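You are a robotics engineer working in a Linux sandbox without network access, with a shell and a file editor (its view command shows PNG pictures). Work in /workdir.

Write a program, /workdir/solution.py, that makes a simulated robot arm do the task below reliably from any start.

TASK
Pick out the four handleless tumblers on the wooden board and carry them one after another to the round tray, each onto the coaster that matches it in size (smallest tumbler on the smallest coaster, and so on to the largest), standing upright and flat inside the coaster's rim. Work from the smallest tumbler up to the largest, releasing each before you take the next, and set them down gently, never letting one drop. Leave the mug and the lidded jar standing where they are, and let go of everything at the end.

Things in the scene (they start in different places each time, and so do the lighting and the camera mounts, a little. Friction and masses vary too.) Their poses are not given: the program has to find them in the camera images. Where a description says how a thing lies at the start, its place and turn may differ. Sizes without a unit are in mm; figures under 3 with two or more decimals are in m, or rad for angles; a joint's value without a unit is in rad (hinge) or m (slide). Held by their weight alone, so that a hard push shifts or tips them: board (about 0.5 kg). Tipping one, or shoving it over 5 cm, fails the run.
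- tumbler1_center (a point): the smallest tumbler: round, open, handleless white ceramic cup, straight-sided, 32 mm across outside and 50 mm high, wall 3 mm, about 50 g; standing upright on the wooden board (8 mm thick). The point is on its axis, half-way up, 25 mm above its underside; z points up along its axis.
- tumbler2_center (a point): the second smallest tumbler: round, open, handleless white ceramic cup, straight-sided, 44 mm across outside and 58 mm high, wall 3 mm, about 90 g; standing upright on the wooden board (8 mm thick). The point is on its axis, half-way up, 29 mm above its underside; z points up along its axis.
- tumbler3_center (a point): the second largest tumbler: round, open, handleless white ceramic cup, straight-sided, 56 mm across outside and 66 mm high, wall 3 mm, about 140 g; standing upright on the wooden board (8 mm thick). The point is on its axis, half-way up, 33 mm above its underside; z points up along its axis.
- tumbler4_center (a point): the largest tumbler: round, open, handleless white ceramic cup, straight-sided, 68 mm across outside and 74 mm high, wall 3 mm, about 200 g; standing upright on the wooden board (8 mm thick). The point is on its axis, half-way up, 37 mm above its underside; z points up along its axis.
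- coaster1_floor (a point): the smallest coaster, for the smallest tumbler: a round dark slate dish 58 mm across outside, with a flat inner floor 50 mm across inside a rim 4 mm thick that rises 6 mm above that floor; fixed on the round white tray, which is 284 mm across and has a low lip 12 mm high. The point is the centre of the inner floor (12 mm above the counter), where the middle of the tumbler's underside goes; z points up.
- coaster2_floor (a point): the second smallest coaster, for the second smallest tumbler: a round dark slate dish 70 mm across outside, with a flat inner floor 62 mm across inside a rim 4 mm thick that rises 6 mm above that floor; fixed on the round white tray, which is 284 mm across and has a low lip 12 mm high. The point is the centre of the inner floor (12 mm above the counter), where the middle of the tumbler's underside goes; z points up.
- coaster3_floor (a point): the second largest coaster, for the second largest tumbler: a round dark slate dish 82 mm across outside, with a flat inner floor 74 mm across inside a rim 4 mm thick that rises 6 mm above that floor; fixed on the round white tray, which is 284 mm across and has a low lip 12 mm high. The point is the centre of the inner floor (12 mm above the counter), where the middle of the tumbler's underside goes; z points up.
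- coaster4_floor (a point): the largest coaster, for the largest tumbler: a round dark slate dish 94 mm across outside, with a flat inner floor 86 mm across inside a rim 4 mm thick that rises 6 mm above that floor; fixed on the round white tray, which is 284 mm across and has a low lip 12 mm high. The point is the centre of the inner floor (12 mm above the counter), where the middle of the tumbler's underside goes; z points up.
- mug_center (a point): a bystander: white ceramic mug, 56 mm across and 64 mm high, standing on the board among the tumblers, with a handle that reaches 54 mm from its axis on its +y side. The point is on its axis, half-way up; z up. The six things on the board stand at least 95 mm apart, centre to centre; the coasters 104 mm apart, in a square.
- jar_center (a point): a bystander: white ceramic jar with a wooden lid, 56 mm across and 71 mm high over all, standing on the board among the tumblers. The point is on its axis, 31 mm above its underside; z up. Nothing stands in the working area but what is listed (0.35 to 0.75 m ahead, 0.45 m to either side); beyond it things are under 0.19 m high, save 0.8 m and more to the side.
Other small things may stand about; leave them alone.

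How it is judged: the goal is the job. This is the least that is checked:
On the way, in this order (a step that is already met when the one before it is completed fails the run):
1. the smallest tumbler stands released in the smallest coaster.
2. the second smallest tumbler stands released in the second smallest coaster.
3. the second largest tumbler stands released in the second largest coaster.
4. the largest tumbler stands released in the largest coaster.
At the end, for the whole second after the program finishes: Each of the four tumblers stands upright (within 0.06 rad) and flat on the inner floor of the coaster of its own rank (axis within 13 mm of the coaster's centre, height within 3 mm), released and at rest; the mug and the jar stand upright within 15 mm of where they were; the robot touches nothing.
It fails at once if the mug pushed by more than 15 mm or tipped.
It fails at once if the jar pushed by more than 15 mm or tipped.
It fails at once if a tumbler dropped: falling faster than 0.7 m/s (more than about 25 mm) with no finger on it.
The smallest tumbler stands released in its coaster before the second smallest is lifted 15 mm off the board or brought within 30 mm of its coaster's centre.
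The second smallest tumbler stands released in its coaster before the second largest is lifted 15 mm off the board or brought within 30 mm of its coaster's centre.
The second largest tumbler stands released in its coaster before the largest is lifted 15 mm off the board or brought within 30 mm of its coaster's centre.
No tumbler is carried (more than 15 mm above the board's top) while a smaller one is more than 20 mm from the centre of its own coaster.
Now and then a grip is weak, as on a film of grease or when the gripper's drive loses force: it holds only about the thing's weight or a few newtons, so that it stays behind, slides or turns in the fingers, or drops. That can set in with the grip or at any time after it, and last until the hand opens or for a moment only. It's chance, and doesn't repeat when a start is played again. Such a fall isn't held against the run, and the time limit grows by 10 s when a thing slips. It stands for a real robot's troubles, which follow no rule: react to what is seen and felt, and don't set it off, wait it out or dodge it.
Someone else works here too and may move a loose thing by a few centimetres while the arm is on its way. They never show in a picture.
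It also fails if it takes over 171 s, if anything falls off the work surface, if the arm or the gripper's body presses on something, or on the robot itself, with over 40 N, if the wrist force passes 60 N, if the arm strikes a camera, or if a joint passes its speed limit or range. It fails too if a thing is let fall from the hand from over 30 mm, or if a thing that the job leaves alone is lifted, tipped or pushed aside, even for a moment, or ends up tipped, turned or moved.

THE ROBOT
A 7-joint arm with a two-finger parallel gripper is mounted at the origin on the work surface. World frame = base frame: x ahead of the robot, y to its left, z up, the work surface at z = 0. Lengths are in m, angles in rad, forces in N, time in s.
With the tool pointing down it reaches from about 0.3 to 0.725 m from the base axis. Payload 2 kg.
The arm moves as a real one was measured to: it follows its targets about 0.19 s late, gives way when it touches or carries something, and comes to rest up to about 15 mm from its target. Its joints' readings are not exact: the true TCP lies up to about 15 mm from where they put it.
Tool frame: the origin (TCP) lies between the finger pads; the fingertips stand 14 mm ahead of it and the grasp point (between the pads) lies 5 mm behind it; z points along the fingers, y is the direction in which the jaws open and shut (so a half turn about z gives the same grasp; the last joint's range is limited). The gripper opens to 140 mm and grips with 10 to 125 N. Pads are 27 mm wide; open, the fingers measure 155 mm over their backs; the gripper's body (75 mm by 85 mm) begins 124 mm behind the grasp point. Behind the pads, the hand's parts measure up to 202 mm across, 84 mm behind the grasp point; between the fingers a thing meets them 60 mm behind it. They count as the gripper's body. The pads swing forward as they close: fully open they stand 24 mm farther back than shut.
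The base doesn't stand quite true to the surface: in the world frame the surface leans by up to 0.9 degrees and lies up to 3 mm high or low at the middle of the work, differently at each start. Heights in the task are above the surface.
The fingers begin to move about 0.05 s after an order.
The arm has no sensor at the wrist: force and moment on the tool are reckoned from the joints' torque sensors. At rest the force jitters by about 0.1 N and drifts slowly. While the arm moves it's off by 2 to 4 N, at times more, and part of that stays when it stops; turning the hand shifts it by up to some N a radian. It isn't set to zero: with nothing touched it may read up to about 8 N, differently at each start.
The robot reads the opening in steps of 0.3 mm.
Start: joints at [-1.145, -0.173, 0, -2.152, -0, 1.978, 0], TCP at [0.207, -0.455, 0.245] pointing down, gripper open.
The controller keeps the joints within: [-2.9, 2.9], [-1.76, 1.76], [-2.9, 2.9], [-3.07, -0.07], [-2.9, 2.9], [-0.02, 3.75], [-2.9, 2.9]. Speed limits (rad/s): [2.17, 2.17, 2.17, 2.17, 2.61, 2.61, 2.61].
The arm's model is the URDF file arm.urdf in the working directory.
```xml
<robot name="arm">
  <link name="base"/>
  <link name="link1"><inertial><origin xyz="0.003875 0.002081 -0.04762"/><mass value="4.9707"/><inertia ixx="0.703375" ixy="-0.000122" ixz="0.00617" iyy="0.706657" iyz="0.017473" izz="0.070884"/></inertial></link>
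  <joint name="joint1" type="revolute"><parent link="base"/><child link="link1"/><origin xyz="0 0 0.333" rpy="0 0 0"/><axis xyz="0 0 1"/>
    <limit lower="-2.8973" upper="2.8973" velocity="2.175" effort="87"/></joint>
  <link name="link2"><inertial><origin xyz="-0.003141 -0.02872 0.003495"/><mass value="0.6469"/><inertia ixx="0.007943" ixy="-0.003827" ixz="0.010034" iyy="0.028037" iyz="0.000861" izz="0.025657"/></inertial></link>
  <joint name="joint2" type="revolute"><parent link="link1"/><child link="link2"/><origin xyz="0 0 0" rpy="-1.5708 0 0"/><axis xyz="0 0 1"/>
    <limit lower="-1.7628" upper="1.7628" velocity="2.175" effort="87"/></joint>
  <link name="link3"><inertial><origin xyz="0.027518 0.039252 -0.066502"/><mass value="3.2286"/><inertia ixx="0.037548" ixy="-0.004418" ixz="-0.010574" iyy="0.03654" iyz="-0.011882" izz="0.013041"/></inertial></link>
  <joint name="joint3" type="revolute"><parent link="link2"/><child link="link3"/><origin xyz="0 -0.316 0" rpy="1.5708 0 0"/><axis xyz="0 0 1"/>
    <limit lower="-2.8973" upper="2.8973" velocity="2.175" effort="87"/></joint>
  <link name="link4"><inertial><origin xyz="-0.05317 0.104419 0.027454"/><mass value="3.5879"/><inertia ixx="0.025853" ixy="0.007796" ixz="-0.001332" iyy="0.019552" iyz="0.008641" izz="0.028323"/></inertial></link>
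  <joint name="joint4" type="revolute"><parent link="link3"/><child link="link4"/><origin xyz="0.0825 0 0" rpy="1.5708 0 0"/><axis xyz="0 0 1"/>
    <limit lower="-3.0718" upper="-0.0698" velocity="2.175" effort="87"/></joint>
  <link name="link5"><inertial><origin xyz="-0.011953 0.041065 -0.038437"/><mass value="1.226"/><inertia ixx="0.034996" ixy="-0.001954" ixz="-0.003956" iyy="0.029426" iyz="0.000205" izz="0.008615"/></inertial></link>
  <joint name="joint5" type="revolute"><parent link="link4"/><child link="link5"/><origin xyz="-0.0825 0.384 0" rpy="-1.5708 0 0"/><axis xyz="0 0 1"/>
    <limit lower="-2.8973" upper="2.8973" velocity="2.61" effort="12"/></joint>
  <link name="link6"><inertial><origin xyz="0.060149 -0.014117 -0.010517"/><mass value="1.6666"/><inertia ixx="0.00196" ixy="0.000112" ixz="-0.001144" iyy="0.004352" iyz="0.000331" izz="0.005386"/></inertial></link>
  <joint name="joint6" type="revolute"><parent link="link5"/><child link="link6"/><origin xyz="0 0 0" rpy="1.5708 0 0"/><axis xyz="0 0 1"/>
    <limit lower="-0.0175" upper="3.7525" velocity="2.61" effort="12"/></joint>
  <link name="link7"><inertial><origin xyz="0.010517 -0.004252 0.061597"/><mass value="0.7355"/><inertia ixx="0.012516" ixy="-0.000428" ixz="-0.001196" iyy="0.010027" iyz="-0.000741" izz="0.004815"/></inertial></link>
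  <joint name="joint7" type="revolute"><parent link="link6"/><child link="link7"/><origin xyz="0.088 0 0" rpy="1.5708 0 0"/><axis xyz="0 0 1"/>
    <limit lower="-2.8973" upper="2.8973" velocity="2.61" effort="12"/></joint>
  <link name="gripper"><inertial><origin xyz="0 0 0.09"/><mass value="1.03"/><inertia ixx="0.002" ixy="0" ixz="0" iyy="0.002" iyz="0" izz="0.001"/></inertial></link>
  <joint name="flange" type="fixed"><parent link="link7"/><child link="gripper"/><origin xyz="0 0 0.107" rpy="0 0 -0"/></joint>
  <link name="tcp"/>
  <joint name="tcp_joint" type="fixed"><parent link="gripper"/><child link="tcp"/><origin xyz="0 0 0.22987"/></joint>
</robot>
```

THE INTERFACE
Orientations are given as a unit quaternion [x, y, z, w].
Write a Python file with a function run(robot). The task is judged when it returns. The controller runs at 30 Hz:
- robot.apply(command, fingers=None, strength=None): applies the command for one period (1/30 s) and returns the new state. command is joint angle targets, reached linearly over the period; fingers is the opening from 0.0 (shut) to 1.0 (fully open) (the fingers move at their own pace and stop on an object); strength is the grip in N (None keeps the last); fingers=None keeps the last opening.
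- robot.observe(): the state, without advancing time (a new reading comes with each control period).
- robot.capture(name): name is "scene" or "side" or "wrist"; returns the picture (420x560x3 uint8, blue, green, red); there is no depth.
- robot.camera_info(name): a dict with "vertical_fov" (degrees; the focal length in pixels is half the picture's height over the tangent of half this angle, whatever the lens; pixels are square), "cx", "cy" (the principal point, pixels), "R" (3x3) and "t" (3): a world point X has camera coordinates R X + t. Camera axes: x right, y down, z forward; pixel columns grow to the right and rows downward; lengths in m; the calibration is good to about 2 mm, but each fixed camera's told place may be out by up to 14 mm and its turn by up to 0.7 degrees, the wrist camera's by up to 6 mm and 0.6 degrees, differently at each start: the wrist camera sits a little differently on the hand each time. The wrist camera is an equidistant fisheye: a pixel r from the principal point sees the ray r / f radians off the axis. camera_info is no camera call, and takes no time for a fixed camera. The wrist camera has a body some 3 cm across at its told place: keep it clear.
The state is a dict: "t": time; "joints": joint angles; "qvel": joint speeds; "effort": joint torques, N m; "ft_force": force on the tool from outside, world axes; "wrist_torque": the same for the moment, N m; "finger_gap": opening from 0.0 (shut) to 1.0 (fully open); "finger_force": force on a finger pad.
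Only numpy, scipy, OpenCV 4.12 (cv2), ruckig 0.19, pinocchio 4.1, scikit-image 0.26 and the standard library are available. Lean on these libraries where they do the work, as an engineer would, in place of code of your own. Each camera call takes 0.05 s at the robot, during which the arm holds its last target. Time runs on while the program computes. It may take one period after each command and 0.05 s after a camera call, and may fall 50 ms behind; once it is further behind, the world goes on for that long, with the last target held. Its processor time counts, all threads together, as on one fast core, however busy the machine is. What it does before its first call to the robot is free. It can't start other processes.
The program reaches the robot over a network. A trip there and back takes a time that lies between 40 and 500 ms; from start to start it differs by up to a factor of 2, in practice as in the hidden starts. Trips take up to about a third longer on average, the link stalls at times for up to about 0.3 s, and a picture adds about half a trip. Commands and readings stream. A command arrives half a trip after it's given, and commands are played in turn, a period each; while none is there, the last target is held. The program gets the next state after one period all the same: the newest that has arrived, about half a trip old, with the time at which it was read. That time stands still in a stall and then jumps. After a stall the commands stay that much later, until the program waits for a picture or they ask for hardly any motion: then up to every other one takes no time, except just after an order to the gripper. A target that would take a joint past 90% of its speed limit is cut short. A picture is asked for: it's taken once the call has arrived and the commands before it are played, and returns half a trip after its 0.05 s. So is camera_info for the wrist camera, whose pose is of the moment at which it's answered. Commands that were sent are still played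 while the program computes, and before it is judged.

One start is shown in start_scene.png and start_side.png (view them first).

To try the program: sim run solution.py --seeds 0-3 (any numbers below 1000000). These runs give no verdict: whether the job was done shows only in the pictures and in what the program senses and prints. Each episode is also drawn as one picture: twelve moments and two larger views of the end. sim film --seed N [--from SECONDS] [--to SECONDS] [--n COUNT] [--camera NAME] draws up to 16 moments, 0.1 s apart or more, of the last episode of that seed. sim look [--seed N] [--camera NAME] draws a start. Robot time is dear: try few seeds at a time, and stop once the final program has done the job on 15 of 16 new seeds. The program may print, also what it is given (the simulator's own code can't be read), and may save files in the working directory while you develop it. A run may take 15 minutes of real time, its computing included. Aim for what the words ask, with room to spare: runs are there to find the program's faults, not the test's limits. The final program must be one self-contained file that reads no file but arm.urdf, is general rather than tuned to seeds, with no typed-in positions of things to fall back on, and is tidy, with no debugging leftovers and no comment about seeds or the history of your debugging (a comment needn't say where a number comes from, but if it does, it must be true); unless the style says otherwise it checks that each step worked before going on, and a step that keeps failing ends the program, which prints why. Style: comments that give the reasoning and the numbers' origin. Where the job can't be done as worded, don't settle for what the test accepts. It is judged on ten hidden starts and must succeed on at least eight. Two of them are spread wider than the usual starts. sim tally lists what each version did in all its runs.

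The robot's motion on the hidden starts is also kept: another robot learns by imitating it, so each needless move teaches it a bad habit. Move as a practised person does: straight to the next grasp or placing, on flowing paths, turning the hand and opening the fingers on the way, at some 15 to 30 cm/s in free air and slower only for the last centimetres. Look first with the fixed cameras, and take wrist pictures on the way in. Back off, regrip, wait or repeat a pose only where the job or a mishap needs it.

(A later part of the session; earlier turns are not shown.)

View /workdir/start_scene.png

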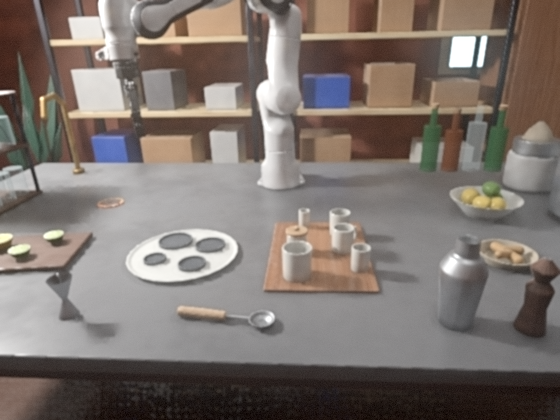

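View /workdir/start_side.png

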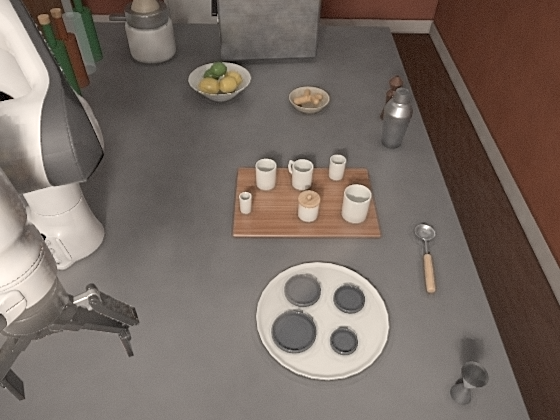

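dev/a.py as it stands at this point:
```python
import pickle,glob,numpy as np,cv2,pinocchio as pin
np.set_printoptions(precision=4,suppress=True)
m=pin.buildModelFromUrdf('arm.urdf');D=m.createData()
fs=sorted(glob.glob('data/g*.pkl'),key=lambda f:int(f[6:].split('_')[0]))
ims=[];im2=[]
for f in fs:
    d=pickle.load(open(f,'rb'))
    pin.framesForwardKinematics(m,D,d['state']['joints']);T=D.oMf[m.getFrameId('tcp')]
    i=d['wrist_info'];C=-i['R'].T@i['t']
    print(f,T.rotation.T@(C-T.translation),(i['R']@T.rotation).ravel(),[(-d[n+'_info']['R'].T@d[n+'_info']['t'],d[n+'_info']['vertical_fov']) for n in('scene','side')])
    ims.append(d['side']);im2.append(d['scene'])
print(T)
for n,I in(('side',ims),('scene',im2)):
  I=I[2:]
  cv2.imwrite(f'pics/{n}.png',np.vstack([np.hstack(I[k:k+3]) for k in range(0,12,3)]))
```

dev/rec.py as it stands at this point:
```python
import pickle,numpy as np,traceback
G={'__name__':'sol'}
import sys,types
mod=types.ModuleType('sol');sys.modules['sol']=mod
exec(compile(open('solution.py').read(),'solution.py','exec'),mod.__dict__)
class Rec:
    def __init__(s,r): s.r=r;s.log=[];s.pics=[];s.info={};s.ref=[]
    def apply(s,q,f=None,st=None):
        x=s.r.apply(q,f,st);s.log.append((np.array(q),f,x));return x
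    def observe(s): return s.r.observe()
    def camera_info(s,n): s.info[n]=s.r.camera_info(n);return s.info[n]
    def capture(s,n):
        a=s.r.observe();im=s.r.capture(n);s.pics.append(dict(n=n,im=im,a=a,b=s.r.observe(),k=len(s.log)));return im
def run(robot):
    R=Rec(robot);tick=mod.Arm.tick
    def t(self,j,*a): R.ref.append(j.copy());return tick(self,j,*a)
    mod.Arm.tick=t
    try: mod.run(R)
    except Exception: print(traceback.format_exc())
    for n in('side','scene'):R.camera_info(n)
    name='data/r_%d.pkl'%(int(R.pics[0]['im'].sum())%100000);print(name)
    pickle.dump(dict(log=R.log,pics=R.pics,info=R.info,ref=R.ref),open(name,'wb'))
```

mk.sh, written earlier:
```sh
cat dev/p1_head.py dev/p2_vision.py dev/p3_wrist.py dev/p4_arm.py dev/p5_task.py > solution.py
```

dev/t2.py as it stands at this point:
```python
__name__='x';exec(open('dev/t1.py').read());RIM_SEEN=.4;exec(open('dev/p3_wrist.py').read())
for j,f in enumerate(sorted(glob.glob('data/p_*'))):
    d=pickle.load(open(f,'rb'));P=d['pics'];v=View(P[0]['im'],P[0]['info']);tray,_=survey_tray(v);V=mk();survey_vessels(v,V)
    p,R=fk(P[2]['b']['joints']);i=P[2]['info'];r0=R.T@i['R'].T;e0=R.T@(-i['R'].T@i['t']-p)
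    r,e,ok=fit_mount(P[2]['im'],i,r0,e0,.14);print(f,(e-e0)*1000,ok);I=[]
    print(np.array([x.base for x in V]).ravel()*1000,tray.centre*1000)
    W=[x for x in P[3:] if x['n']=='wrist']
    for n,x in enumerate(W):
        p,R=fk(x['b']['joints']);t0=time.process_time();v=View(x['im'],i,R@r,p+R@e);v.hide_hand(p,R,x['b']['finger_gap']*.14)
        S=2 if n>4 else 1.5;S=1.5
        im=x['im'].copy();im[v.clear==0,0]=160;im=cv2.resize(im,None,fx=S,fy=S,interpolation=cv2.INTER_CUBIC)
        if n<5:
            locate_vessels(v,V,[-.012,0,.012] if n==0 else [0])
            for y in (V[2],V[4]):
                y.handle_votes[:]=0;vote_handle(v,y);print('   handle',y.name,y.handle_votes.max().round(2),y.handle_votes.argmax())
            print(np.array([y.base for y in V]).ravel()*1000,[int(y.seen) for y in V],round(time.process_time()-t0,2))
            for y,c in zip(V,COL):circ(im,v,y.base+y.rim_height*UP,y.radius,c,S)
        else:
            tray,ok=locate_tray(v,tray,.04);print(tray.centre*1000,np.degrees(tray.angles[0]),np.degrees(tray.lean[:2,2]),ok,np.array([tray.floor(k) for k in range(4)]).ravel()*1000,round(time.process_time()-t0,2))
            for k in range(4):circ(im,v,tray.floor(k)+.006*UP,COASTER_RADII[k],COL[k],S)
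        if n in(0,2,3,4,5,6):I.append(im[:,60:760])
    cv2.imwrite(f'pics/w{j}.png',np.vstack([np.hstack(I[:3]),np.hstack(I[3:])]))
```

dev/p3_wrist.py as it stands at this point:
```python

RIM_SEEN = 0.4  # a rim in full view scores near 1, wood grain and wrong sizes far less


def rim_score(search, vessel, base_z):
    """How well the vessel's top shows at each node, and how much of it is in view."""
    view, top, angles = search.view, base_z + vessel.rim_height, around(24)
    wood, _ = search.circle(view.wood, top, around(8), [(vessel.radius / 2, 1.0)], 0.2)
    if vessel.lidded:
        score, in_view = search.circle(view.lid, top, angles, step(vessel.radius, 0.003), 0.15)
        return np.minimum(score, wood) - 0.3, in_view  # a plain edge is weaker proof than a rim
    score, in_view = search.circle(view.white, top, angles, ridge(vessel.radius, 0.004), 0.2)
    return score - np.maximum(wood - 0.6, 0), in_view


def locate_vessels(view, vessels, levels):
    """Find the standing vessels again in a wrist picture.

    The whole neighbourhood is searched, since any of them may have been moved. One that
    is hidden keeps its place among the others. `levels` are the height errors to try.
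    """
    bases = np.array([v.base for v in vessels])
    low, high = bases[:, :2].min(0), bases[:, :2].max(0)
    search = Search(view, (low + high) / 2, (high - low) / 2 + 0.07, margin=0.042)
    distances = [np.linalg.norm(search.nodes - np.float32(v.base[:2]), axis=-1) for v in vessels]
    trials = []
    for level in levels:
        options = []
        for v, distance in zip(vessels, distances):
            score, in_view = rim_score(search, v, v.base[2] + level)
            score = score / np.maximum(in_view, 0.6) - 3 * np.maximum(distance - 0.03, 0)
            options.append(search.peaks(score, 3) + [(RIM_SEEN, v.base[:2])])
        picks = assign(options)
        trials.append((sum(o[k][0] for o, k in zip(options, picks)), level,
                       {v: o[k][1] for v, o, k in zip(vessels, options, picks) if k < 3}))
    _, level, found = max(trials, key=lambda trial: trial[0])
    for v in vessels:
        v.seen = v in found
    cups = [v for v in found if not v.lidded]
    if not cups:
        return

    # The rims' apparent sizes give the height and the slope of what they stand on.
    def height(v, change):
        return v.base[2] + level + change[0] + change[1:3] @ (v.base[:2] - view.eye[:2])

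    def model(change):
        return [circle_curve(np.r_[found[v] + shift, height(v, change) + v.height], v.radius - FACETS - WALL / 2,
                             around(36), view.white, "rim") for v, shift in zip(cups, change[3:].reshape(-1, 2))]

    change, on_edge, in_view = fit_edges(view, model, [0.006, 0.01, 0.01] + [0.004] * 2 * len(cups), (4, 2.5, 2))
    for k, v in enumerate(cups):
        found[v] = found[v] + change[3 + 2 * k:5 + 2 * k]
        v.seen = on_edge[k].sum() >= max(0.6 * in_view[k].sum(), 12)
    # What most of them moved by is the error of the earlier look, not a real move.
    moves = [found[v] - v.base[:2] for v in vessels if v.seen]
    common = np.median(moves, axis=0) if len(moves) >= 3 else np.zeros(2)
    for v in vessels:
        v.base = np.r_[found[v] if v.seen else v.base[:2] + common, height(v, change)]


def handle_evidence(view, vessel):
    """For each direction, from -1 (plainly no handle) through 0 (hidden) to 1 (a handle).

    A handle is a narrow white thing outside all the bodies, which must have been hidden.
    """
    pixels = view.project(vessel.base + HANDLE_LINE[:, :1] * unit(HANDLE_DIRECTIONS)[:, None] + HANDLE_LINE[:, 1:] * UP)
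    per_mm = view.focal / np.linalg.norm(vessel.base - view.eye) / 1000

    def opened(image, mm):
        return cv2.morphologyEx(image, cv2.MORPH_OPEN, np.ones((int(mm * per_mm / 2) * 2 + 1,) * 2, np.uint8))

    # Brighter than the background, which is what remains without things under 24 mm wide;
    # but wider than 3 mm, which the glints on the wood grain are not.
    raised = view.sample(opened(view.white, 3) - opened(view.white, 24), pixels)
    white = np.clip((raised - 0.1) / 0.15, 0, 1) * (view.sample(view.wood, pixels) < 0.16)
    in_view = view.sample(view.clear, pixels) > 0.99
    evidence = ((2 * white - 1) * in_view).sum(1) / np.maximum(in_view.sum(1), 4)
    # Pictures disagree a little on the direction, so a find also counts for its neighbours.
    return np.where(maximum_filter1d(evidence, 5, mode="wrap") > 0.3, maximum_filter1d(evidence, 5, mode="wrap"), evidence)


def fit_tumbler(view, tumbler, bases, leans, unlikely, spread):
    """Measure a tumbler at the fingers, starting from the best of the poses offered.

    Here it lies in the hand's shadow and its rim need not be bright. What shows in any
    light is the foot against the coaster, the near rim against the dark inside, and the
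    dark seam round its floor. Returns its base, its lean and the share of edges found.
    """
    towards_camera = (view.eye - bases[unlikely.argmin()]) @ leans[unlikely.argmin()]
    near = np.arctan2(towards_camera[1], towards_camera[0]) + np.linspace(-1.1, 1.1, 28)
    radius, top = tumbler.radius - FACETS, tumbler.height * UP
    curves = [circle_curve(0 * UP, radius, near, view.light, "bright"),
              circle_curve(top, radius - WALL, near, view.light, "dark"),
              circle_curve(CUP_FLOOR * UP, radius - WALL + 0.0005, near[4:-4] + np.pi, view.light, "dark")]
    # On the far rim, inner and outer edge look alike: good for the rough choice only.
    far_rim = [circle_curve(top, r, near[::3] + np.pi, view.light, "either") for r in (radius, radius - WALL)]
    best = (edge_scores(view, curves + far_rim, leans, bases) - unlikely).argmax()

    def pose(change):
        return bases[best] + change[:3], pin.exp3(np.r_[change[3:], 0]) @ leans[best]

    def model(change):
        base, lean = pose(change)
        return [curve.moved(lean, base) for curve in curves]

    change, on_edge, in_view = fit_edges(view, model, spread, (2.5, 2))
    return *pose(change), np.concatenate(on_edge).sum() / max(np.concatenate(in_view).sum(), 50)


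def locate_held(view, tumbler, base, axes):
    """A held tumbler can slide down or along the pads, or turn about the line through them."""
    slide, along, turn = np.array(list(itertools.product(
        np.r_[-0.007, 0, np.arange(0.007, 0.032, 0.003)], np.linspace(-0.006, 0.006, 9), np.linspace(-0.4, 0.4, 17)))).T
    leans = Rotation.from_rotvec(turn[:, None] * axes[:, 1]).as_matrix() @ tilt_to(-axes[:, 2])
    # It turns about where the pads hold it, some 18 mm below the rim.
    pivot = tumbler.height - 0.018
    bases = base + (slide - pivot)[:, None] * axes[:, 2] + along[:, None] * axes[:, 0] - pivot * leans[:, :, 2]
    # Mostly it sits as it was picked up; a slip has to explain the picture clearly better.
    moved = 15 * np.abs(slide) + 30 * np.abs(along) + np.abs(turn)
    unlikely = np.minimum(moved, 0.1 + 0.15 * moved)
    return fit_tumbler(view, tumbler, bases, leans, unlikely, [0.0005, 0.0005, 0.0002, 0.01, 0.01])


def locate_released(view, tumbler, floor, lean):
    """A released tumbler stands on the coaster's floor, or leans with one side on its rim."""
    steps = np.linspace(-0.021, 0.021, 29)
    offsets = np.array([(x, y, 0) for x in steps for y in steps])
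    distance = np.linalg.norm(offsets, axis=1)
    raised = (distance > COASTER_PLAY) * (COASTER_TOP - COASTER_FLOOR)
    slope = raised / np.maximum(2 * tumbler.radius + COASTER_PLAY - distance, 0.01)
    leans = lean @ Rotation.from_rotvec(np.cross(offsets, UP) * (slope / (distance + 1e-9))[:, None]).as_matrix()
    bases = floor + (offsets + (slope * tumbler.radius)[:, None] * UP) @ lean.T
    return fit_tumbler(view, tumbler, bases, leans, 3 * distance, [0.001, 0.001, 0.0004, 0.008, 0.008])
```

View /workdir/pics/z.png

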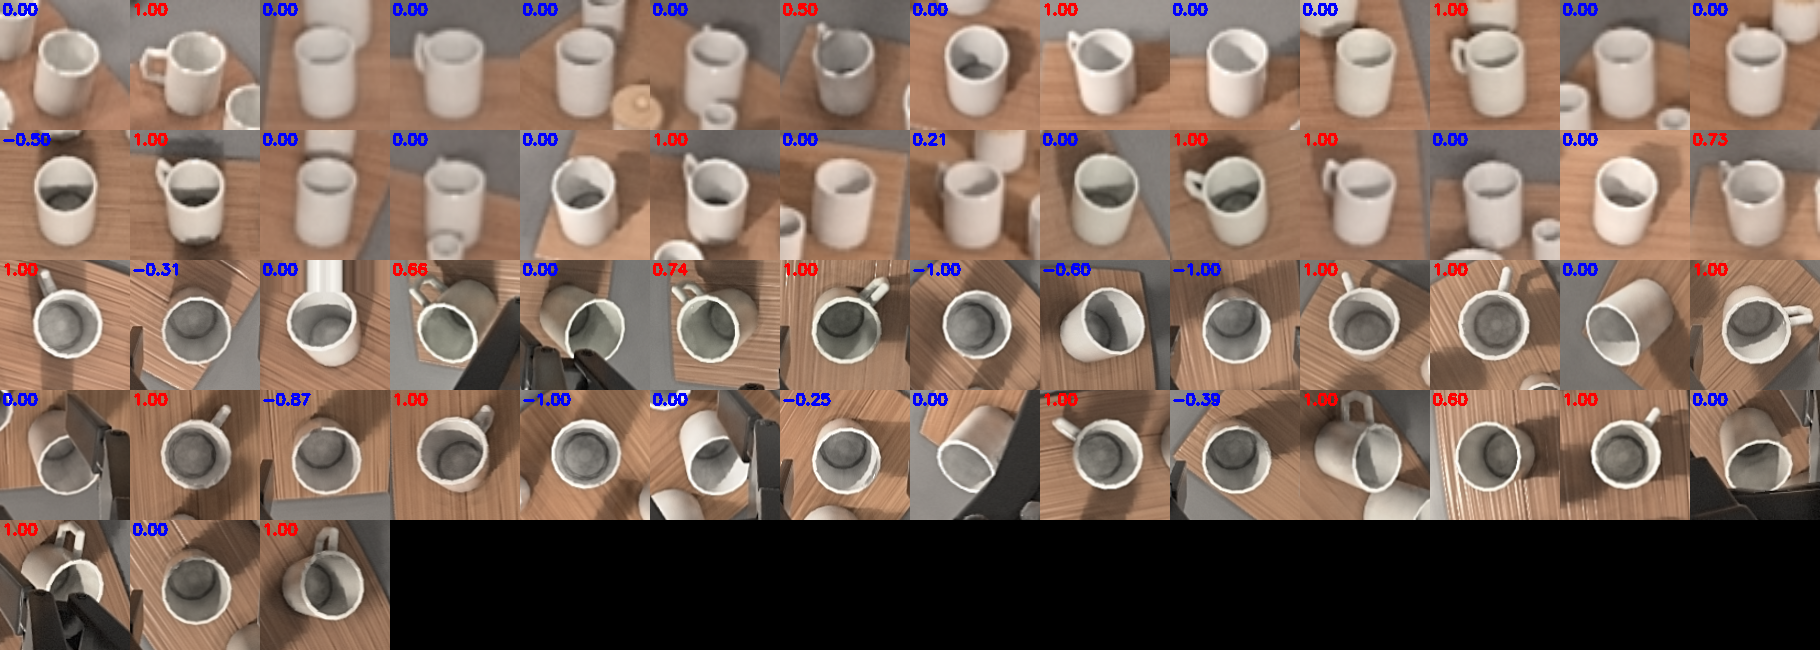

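```bash
cd /workdir; python - <<'E'
s=open('dev/p3_wrist.py').read()
s=s.replace("but wider than 3 mm","but wider than 4.5 mm").replace("opened(view.white, 3)","opened(view.white, 4.5)")
a=s.index("    in_view = view.sample(view.clear, pixels) > 0.99\n    evidence");b=s.index("def fit_tumbler")
s=s[:a]+'''    in_view = view.sample(view.clear, pixels) > 0.99
    # A patch of sheen goes on sideways; 24 degrees from a handle there is nothing.
    beside = (np.roll(white * in_view, 6, axis=0) + np.roll(white * in_view, -6, axis=0)) / 2
    evidence = ((2 * np.maximum(white - beside / 2, 0) - 1) * in_view).sum(1) / np.maximum(in_view.sum(1), 4)
    # Pictures disagree a little on the direction, so a find also counts for its neighbours.
    nearby = maximum_filter1d(evidence, 5, mode="wrap")
    return np.where(nearby > 0.3, nearby, evidence)


'''+s[b:]
open('dev/p3_wrist.py','w').write(s)
E
sh dev/mk.sh;OMP_NUM_THREADS=1 python dev/t5.py;  sim run dev/rec.py --seeds 10-17 | grep -v ' tray \|released 0\|released 1\.00'
```

View /workdir/pics/z.png

```text
seed 10: ran (44.93 s, 0.61 s of it while the program computed)
  peaks (forces smoothed over 0.04 s; joint_speed as a share of its limit): {'wrist_N': 6.17, 'joint_speed': 0.5}
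  printed:
       0.2 s     handle tumbler 3 [0.36 0.26] 0.00 52
       0.2 s     handle mug [0.48 0.38] 0.00 52
       0.2 s  survey 0.78 [0.92 0.91 0.8  0.79 0.77 0.73]
       4.6 s     handle tumbler 3 [0.38 0.22] -0.75 0
       4.6 s     handle mug [0.5  0.34] 1.00 124
       4.6 s  board [1, 1, 1, 1, 1, 1]
       6.5 s  grip 30.4 39.4 err [-0.8 -2.  -0.1]
       9.6 s  held 0.65 [-3.5 -0.3 35.5] vs [-1.4 -0.  35.4] [-0.2 -0.1]
      11.0 s  touch contact miss [ 0.4  0.2 -0.6]
      11.8 s  tumbler 1 released 2.1 mm from its coaster's centre [ 2.1  0.1 -0.2]
      14.9 s     handle tumbler 3 [0.38 0.22] -1.00 0
      14.9 s     handle mug [0.5  0.34] 0.81 124
      14.9 s  board [1, 1, 1, 1, 1]
      16.4 s  grip 42.9 39.6 err [-0.1 -0.9  0.5]
      19.5 s  held 0.99 [ 0.5 -0.8 42.2] vs [-0.8 -0.  35.1] [-0.6 -0.2]
      21.1 s  touch contact miss [ 0.1 -0.1 -6.7]
      21.7 s  tumbler 2 released 2.2 mm from its coaster's centre [-1.6  1.6 -0.2]
      25.1 s     handle tumbler 3 [0.38 0.23] -0.78 276
      25.1 s     handle mug [0.5  0.35] 0.93 136
      25.1 s  board [1, 1, 1, 1]
      26.4 s  grip 55.1 38.1 err [-0.3 -1.4 -0.1]
      30.2 s  held 0.80 [-2.5  0.  39.4] vs [-1.2 -0.  39.3] [ 0.1 -0. ]
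      31.4 s  touch contact miss [0.4 1.3 1.5]
      32.0 s  tumbler 3 released 1.3 mm from its coaster's centre [ 0.8  1.  -0.3]
      36.0 s  board [1, 0, 0]
      37.3 s  grip 65.7 21.1 err [-0.1 -1.9  0.2]
      40.7 s  held 0.85 [-2.8 -0.2 46. ] vs [-1.5 -0.  46. ] [-0.1  0.2]
      41.9 s  touch contact miss [ 1.1 -0.1  2.4]
      42.6 s  tumbler 4 released 2.6 mm from its coaster's centre [ 2.6  0.2 -0.3]
      43.3 s  done
    data/r_95731.pkl
seed 11: ran (41.73 s, 0.58 s of it while the program computed)
  peaks (forces smoothed over 0.04 s; joint_speed as a share of its limit): {'wrist_N': 7.49, 'joint_speed': 0.47}
  printed:
       0.3 s     handle tumbler 3 [0.48 0.19] 0.00 44
       0.3 s     handle mug [0.62 0.2 ] 0.00 52
       0.3 s  survey 0.82 [0.67 0.75 0.9  0.88 0.89 0.75]
       4.5 s     handle tumbler 3 [0.49 0.18] -1.00 0
       4.5 s     handle mug [0.63 0.19] 1.00 84
       4.5 s  board [1, 1, 1, 0, 1, 1]
       6.3 s  grip 30.4 39.1 err [-1.3 -1.   0.1]
       9.2 s  held 0.99 [-0.9 -0.6 35.6] vs [-1.  -0.  35.6] [-1.1  0.2]
      10.9 s  touch contact miss [ 0.5  0.3 -3.5]
      11.6 s  tumbler 1 released 1.5 mm from its coaster's centre [ 1.3  0.6 -0.1]
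      14.8 s  board [1, 0, 0, 0, 0]
      16.3 s  grip 41.9 31.4 err [-1.1 -1.8 -0.2]
      19.8 s  held 0.79 [-1.6 -0.2 34.5] vs [-1.3 -0.  34.4] [-1.   0.4]
      21.1 s  touch contact miss [1.3 0.7 0.3]
      21.8 s  tumbler 2 released 2.9 mm from its coaster's centre [ 2.9 -0.  -0.2]
      24.9 s     handle tumbler 3 [0.49 0.18] 0.00 296
      24.9 s     handle mug [0.63 0.19] 0.81 92
      24.9 s  board [1, 0, 1, 1]
      26.3 s  grip 53.8 40.6 err [-0.1 -1.2  0.1]
      29.2 s  held 0.83 [ 0.3  0.1 39.5] vs [-1.1 -0.  39.5] [-2.6  0.5]
      30.4 s  touch contact miss [0.4 0.9 2.9]
      31.0 s  tumbler 3 released 3.5 mm from its coaster's centre [ 3.5 -0.1 -0.2]
      33.5 s  board [1, 1, 1]
      34.9 s  grip 67.7 41.7 err [-0.4 -0.2  1.4]
      37.3 s  held 0.66 [ 2.2 -0.1 47.1] vs [-0.3 -0.  47.2] [-3.   0.2]
      38.7 s  touch contact miss [ 1.  -0.5 -0.6]
      39.3 s  tumbler 4 released 2.7 mm from its coaster's centre [ 1.5  2.3 -0.3]
      40.2 s  done
    data/r_4256.pkl
seed 12: ran (40.83 s, 0.54 s of it while the program computed)
  peaks (forces smoothed over 0.04 s; joint_speed as a share of its limit): {'wrist_N': 7.13, 'joint_speed': 0.51}
  printed:
       0.2 s     handle tumbler 3 [ 0.39 -0.07] 1.00 128
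       0.2 s     handle mug [ 0.55 -0.06] 0.00 68
       0.2 s  survey 0.88 [0.97 0.9  0.88 0.92 0.98 0.7 ]
       3.2 s     handle tumbler 3 [ 0.57 -0.08] -0.50 340
       3.2 s     handle mug [ 0.41 -0.08] 0.00 76
       3.2 s  board [1, 1, 1, 1, 1, 1]
       4.9 s  grip 29.4 39.1 err [-0.5  0.1  0.1]
       8.2 s  held 0.85 [ 0.1 -0.2 35.6] vs [ 0.3 -0.  35.6] [-2.9 -0.2]
      10.0 s  touch contact miss [ 1.8 -1.4 -4.5]
      13.5 s     handle tumbler 3 [ 0.57 -0.08] -0.66 52
      13.5 s  board [1, 1, 1, 0, 0]
      14.9 s  grip 41.6 39.6 err [ 0.1 -0.6  0.3]
      17.6 s  held 1.00 [ 3.3  0.3 42. ] vs [-0.1 -0.  35. ] [-2.6 -0.9]
      19.1 s  touch contact miss [ 1.4 -0.6 -5.1]
      19.8 s  tumbler 2 released 1.6 mm from its coaster's centre [ 0.2 -1.6 -0.2]
      22.3 s     handle tumbler 3 [ 0.57 -0.08] 0.91 72
      22.3 s     handle mug [ 0.41 -0.08] 0.99 128
      22.3 s  board [1, 1, 1, 1]
      23.8 s  grip 53.8 40.3 err [ 0.4 -0.8  0.6]
      26.4 s  held 0.96 [ 1.7  0.5 40. ] vs [-0.4 -0.  40. ] [-2.6 -0.6]
      27.8 s  touch contact miss [ 0.6 -0.9 -2.9]
      31.7 s  board [1, 0, 1]
      33.1 s  grip 67.3 40.3 err [-0.1  0.2  0.9]
      36.0 s  held 1.00 [ 4.6 -0.5 56.6] vs [ 0.2  0.  46.7] [-3.1 -0.2]
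      37.8 s  touch contact miss [ 0.1 -1.3 -8.1]
      39.3 s  done
    data/r_16929.pkl
seed 13: ran (40.33 s, 0.56 s of it while the program computed)
  peaks (forces smoothed over 0.04 s; joint_speed as a share of its limit): {'wrist_N': 6.17, 'joint_speed': 0.47}
  printed:
       0.1 s     handle tumbler 3 [ 0.47 -0.31] 0.00 84
       0.1 s     handle mug [ 0.37 -0.14] 0.75 108
       0.1 s  survey 0.87 [0.95 0.96 0.93 0.94 0.84 0.65]
       3.0 s     handle tumbler 3 [ 0.49 -0.33] 0.47 100
       3.0 s     handle mug [ 0.39 -0.16] 0.67 112
       3.0 s  board [1, 1, 1, 1, 1, 0]
       4.7 s  grip 29.0 39.2 err [-0.3  0.5  0.4]
       7.8 s  held 0.87 [ 2.3 -0.4 42.8] vs [ 0.6 -0.  35.9] [-2.2 -0.3]
       9.6 s  touch contact miss [ 2.  -0.7 -7.9]
      10.0 s  tumbler 1 released 2.3 mm from its coaster's centre [ 0.  -2.3 -0.2]
      13.0 s     handle tumbler 3 [ 0.49 -0.33] 0.00 0
      13.0 s  board [1, 1, 0, 0, 0]
      14.5 s  grip 42.9 38.9 err [0.5 0.5 1.3]
      17.8 s  held 1.00 [-0.4  0.2 36. ] vs [-0.7  0.  36. ] [ 0.2 -0.1]
      19.1 s  touch contact miss [ 1.3 -0.2  1. ]
      19.7 s  tumbler 2 released 2.4 mm from its coaster's centre [ 2.4 -0.2 -0.2]
      23.3 s     handle tumbler 3 [ 0.49 -0.33] -1.00 0
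      23.3 s     handle mug [ 0.39 -0.16] 0.50 112
      23.3 s  board [1, 0, 1, 0]
      24.7 s  grip 53.5 40.7 err [0.9 1.4 1.6]
      27.7 s  held 0.96 [-0.4  0.2 41.1] vs [-1.6  0.  41. ] [-0.1 -0.3]
      29.1 s  touch contact miss [ 1.3 -0.4 -4.2]
      29.7 s  tumbler 3 released 2.5 mm from its coaster's centre [-0.6 -2.4 -0.1]
      32.2 s  board [1, 1, 0]
      33.4 s  grip 66.7 41.5 err [ 0.5 -0.3  0.5]
      36.0 s  held 0.99 [-0.5  0.  46.3] vs [-0.6 -0.  46.3] [-0.6  0.2]
      37.4 s  touch contact miss [ 0.4  0.2 -0.7]
      38.0 s  tumbler 4 released 1.9 mm from its coaster's centre [ 1.4 -1.2 -0.2]
      38.9 s  done
    data/r_65905.pkl
seed 14: ran (37.29 s, 0.58 s of it while the program computed)
  peaks (forces smoothed over 0.04 s; joint_speed as a share of its limit): {'wrist_N': 5.96, 'joint_speed': 0.28}
  printed:
       0.2 s     handle tumbler 3 [ 0.67 -0.25] 0.81 140
       0.2 s     handle mug [ 0.62 -0.13] 0.00 228
       0.2 s  survey 0.99 [0.94 0.99 0.91 0.99 1.   0.72]
       3.0 s     handle tumbler 3 [ 0.64 -0.14] 0.00 212
       3.0 s  board [1, 1, 1, 0, 0, 1]
       4.6 s  grip 30.4 39.2 err [-0.2  0.3  0.3]
       6.9 s  held 0.90 [ 0.6  0.3 35.8] vs [ 0.4 -0.  35.8] [-2.6 -0.2]
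       8.3 s  touch contact miss [-0.  -1.6  0.9]
       8.8 s  tumbler 1 released 1.7 mm from its coaster's centre [ 0.9 -1.4 -0.1]
      11.6 s     handle tumbler 3 [ 0.63 -0.14] 0.00 0
      11.6 s  board [1, 1, 0, 0, 1]
      13.0 s  grip 42.6 39.7 err [0.9 0.7 0.7]
      16.1 s  held 0.87 [ 2.2  0.2 35.3] vs [ 0.1  0.  35.3] [-3.   0.1]
      17.2 s  touch contact miss [ 0.4 -1.3  2.9]
      17.7 s  tumbler 2 released 2.0 mm from its coaster's centre [ 1.3 -1.5 -0.1]
      20.2 s     handle tumbler 3 [ 0.63 -0.13] -1.00 0
      20.2 s  board [1, 1, 0, 1]
      21.7 s  grip 54.8 40.3 err [ 0.2 -0.1  0.7]
      24.0 s  held 0.99 [ 3.6  0.  47.1] vs [-0.2 -0.  40.1] [-2.6 -0.5]
      25.5 s  touch contact miss [ 1.3 -0.2 -6.6]
      26.1 s  tumbler 3 released 1.5 mm from its coaster's centre [-0.4 -1.4 -0.2]
      28.6 s  board [1, 1, 1]
      30.0 s  grip 66.7 41.8 err [0.5 0.8 0.7]
      33.4 s  held 0.93 [ 2.4  0.4 46.5] vs [-0.1  0.  46.5] [-2.7 -0.5]
      34.5 s  touch contact miss [0.9 0.5 1.3]
      35.0 s  tumbler 4 released 1.6 mm from its coaster's centre [ 1.6 -0.  -0.2]
      35.8 s  done
    data/r_14128.pkl
seed 15: ran (40.38 s, 0.56 s of it while the program computed)
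  peaks (forces smoothed over 0.04 s; joint_speed as a share of its limit): {'wrist_N': 8.26, 'joint_speed': 0.52}
  printed:
       0.2 s     handle tumbler 3 [0.62 0.18] 0.00 44
       0.2 s     handle mug [0.5  0.17] 0.74 136
       0.2 s  survey 0.90 [0.64 0.82 0.77 0.79 0.78 0.57]
       4.6 s     handle tumbler 3 [0.64 0.18] 0.00 0
       4.6 s     handle mug [0.52 0.17] 1.00 128
       4.6 s  board [1, 1, 1, 1, 1, 1]
       6.4 s  grip 29.7 39.1 err [ 0.9 -1.5  0.6]
       9.5 s  held 1.00 [ 0.3 -0.3 36.1] vs [-0.2 -0.  36.1] [-3.1 -0.1]
      11.2 s  touch contact miss [ 1.2  0.1 -4.6]
      11.8 s  tumbler 1 released 1.1 mm from its coaster's centre [-0.4 -1.  -0.1]
      14.4 s  board [1, 0, 1, 0, 0]
      15.8 s  grip 42.6 39.7 err [0.6 0.6 0.5]
      18.4 s  held 0.84 [ 1.3 -0.2 35.1] vs [-0.8  0.  35.1] [-3.6  0.2]
      19.8 s  touch contact miss [ 1.7  0.3 -1.7]
      20.3 s  tumbler 2 released 1.5 mm from its coaster's centre [-0.2 -1.5 -0.1]
      23.0 s     handle tumbler 3 [0.64 0.18] 0.17 288
      23.0 s     handle mug [0.52 0.17] 1.00 136
      23.0 s  board [1, 0, 1, 1]
      24.6 s  grip 55.1 40.3 err [ 0.2 -1.3  2.9]
      27.0 s  held 0.95 [ 1.4 -0.6 42.3] vs [-0.6 -0.  42.3] [-3.4  0.4]
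      28.4 s  touch contact miss [ 1.5 -0.6 -0.5]
      29.1 s  tumbler 3 released 1.0 mm from its coaster's centre [ 0.7 -0.7 -0.1]
      31.7 s  board [1, 0, 1]
      33.0 s  grip 66.0 32.4 err [ 0.5 -0.8  0. ]
      35.7 s  held 0.99 [ 2.  -0.  55.8] vs [-0.6 -0.  45.8] [-2.5 -0.3]
      37.3 s  touch contact miss [ 1.1  0.3 -5.2]
      38.1 s  tumbler 4 released 1.9 mm from its coaster's centre [ 1.2 -1.5 -0.2]
      38.9 s  done
    data/r_91600.pkl
seed 16: ran (17.38 s, 0.44 s of it while the program computed)
  peaks (forces smoothed over 0.04 s; joint_speed as a share of its limit): {'wrist_N': 7.73, 'joint_speed': 0.3}
  printed:
       0.2 s     handle tumbler 3 [ 0.53 -0.12] 0.00 84
       0.2 s     handle mug [ 0.68 -0.12] 0.88 156
       0.2 s  survey 0.92 [0.88 0.8  0.92 0.95 0.91 0.6 ]
       2.9 s     handle tumbler 3 [ 0.53 -0.13] 0.00 212
       2.9 s     handle mug [ 0.68 -0.13] 0.00 0
       2.9 s  board [1, 1, 1, 0, 1, 0]
       4.5 s  grip 30.4 39.3 err [ 0.2 -0.   0.6]
       7.1 s  held 1.00 [ 3.4 -0.4 46.1] vs [-0.1  0.  36.1] [-2.5 -0. ]
       9.0 s  touch contact miss [-0.1 -1.6 -6.7]
      11.7 s     handle tumbler 3 [ 0.54 -0.12] 0.00 0
      11.7 s     handle mug [ 0.68 -0.13] 0.89 156
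      11.7 s  board [1, 1, 0, 1, 0]
      13.1 s  grip 42.6 39.7 err [-0.1 -0.2  0.7]
      14.4 s  tumbler 2 slipped out
    Stopped: slip
    data/r_87982.pkl
seed 17: ran (42.86 s, 0.57 s of it while the program computed)
  peaks (forces smoothed over 0.04 s; joint_speed as a share of its limit): {'wrist_N': 6.83, 'joint_speed': 0.39}
  printed:
       0.2 s     handle tumbler 3 [0.41 0.18] 0.00 52
       0.2 s     handle mug [0.62 0.26] 1.00 140
       0.2 s  survey 0.88 [0.7  0.81 0.8  0.75 0.9  0.76]
       4.8 s  board [1, 1, 0, 0, 0, 0]
       6.6 s  grip 29.4 39.1 err [ 0.1 -1.8  0.5]
       9.8 s  held 0.95 [-1.9  0.4 36. ] vs [-1.6 -0.  36. ] [-0.9 -0.1]
      11.3 s  touch contact miss [ 1.1  0.2 -0.8]
      11.9 s  tumbler 1 released 2.1 mm from its coaster's centre [ 2.1 -0.1 -0.2]
      15.0 s     handle tumbler 3 [0.43 0.18] 0.00 32
      15.0 s  board [1, 1, 1, 0, 0]
      16.6 s  grip 42.9 39.7 err [-0.6 -1.1  1.1]
      19.5 s  held 0.89 [-1.8 -0.7 35.7] vs [-0.8 -0.  35.7] [-0.6  0.5]
      20.9 s  touch contact miss [ 1.  -0.8 -0.1]
      21.4 s  tumbler 2 released 2.0 mm from its coaster's centre [ 2.  -0.1 -0.2]
      23.9 s     handle tumbler 3 [0.43 0.18] -0.03 284
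      23.9 s  board [1, 1, 0, 0]
      25.2 s  grip 54.8 40.4 err [ 0.9 -0.4  1.2]
      28.1 s  held 0.77 [ 0.8 -0.3 40.6] vs [-1.  -0.  40.6] [-2.5  0.3]
      29.5 s  touch contact miss [1.7 0.5 0.4]
      30.3 s  tumbler 3 released 2.3 mm from its coaster's centre [ 2.2  0.8 -0.2]
      33.5 s  board [1, 0, 0]
      34.9 s  grip 67.3 41.4 err [ 0.4 -1.3  0.7]
      38.1 s  held 0.93 [ 0.2 -0.8 56.4] vs [-0.8 -0.  46.5] [-2.5  0.2]
      39.8 s  touch contact miss [ 0.8 -0.5 -8.1]
      40.5 s  tumbler 4 released 1.7 mm from its coaster's centre [-1.7 -0.4 -0.4]
      41.3 s  done
    data/r_44822.pkl
seed 10 drawn, picture: /workdir/pics/film_33_10.png
seed 11 drawn, picture: /workdir/pics/film_33_11.png
seed 12 drawn, picture: /workdir/pics/film_33_12.png
seed 13 drawn, picture: /workdir/pics/film_33_13.png
seed 14 drawn, picture: /workdir/pics/film_33_14.png
seed 15 drawn, picture: /workdir/pics/film_33_15.png
seed 16 drawn, picture: /workdir/pics/film_33_16.png
seed 17 drawn, picture: /workdir/pics/film_33_17.png
8 run
```

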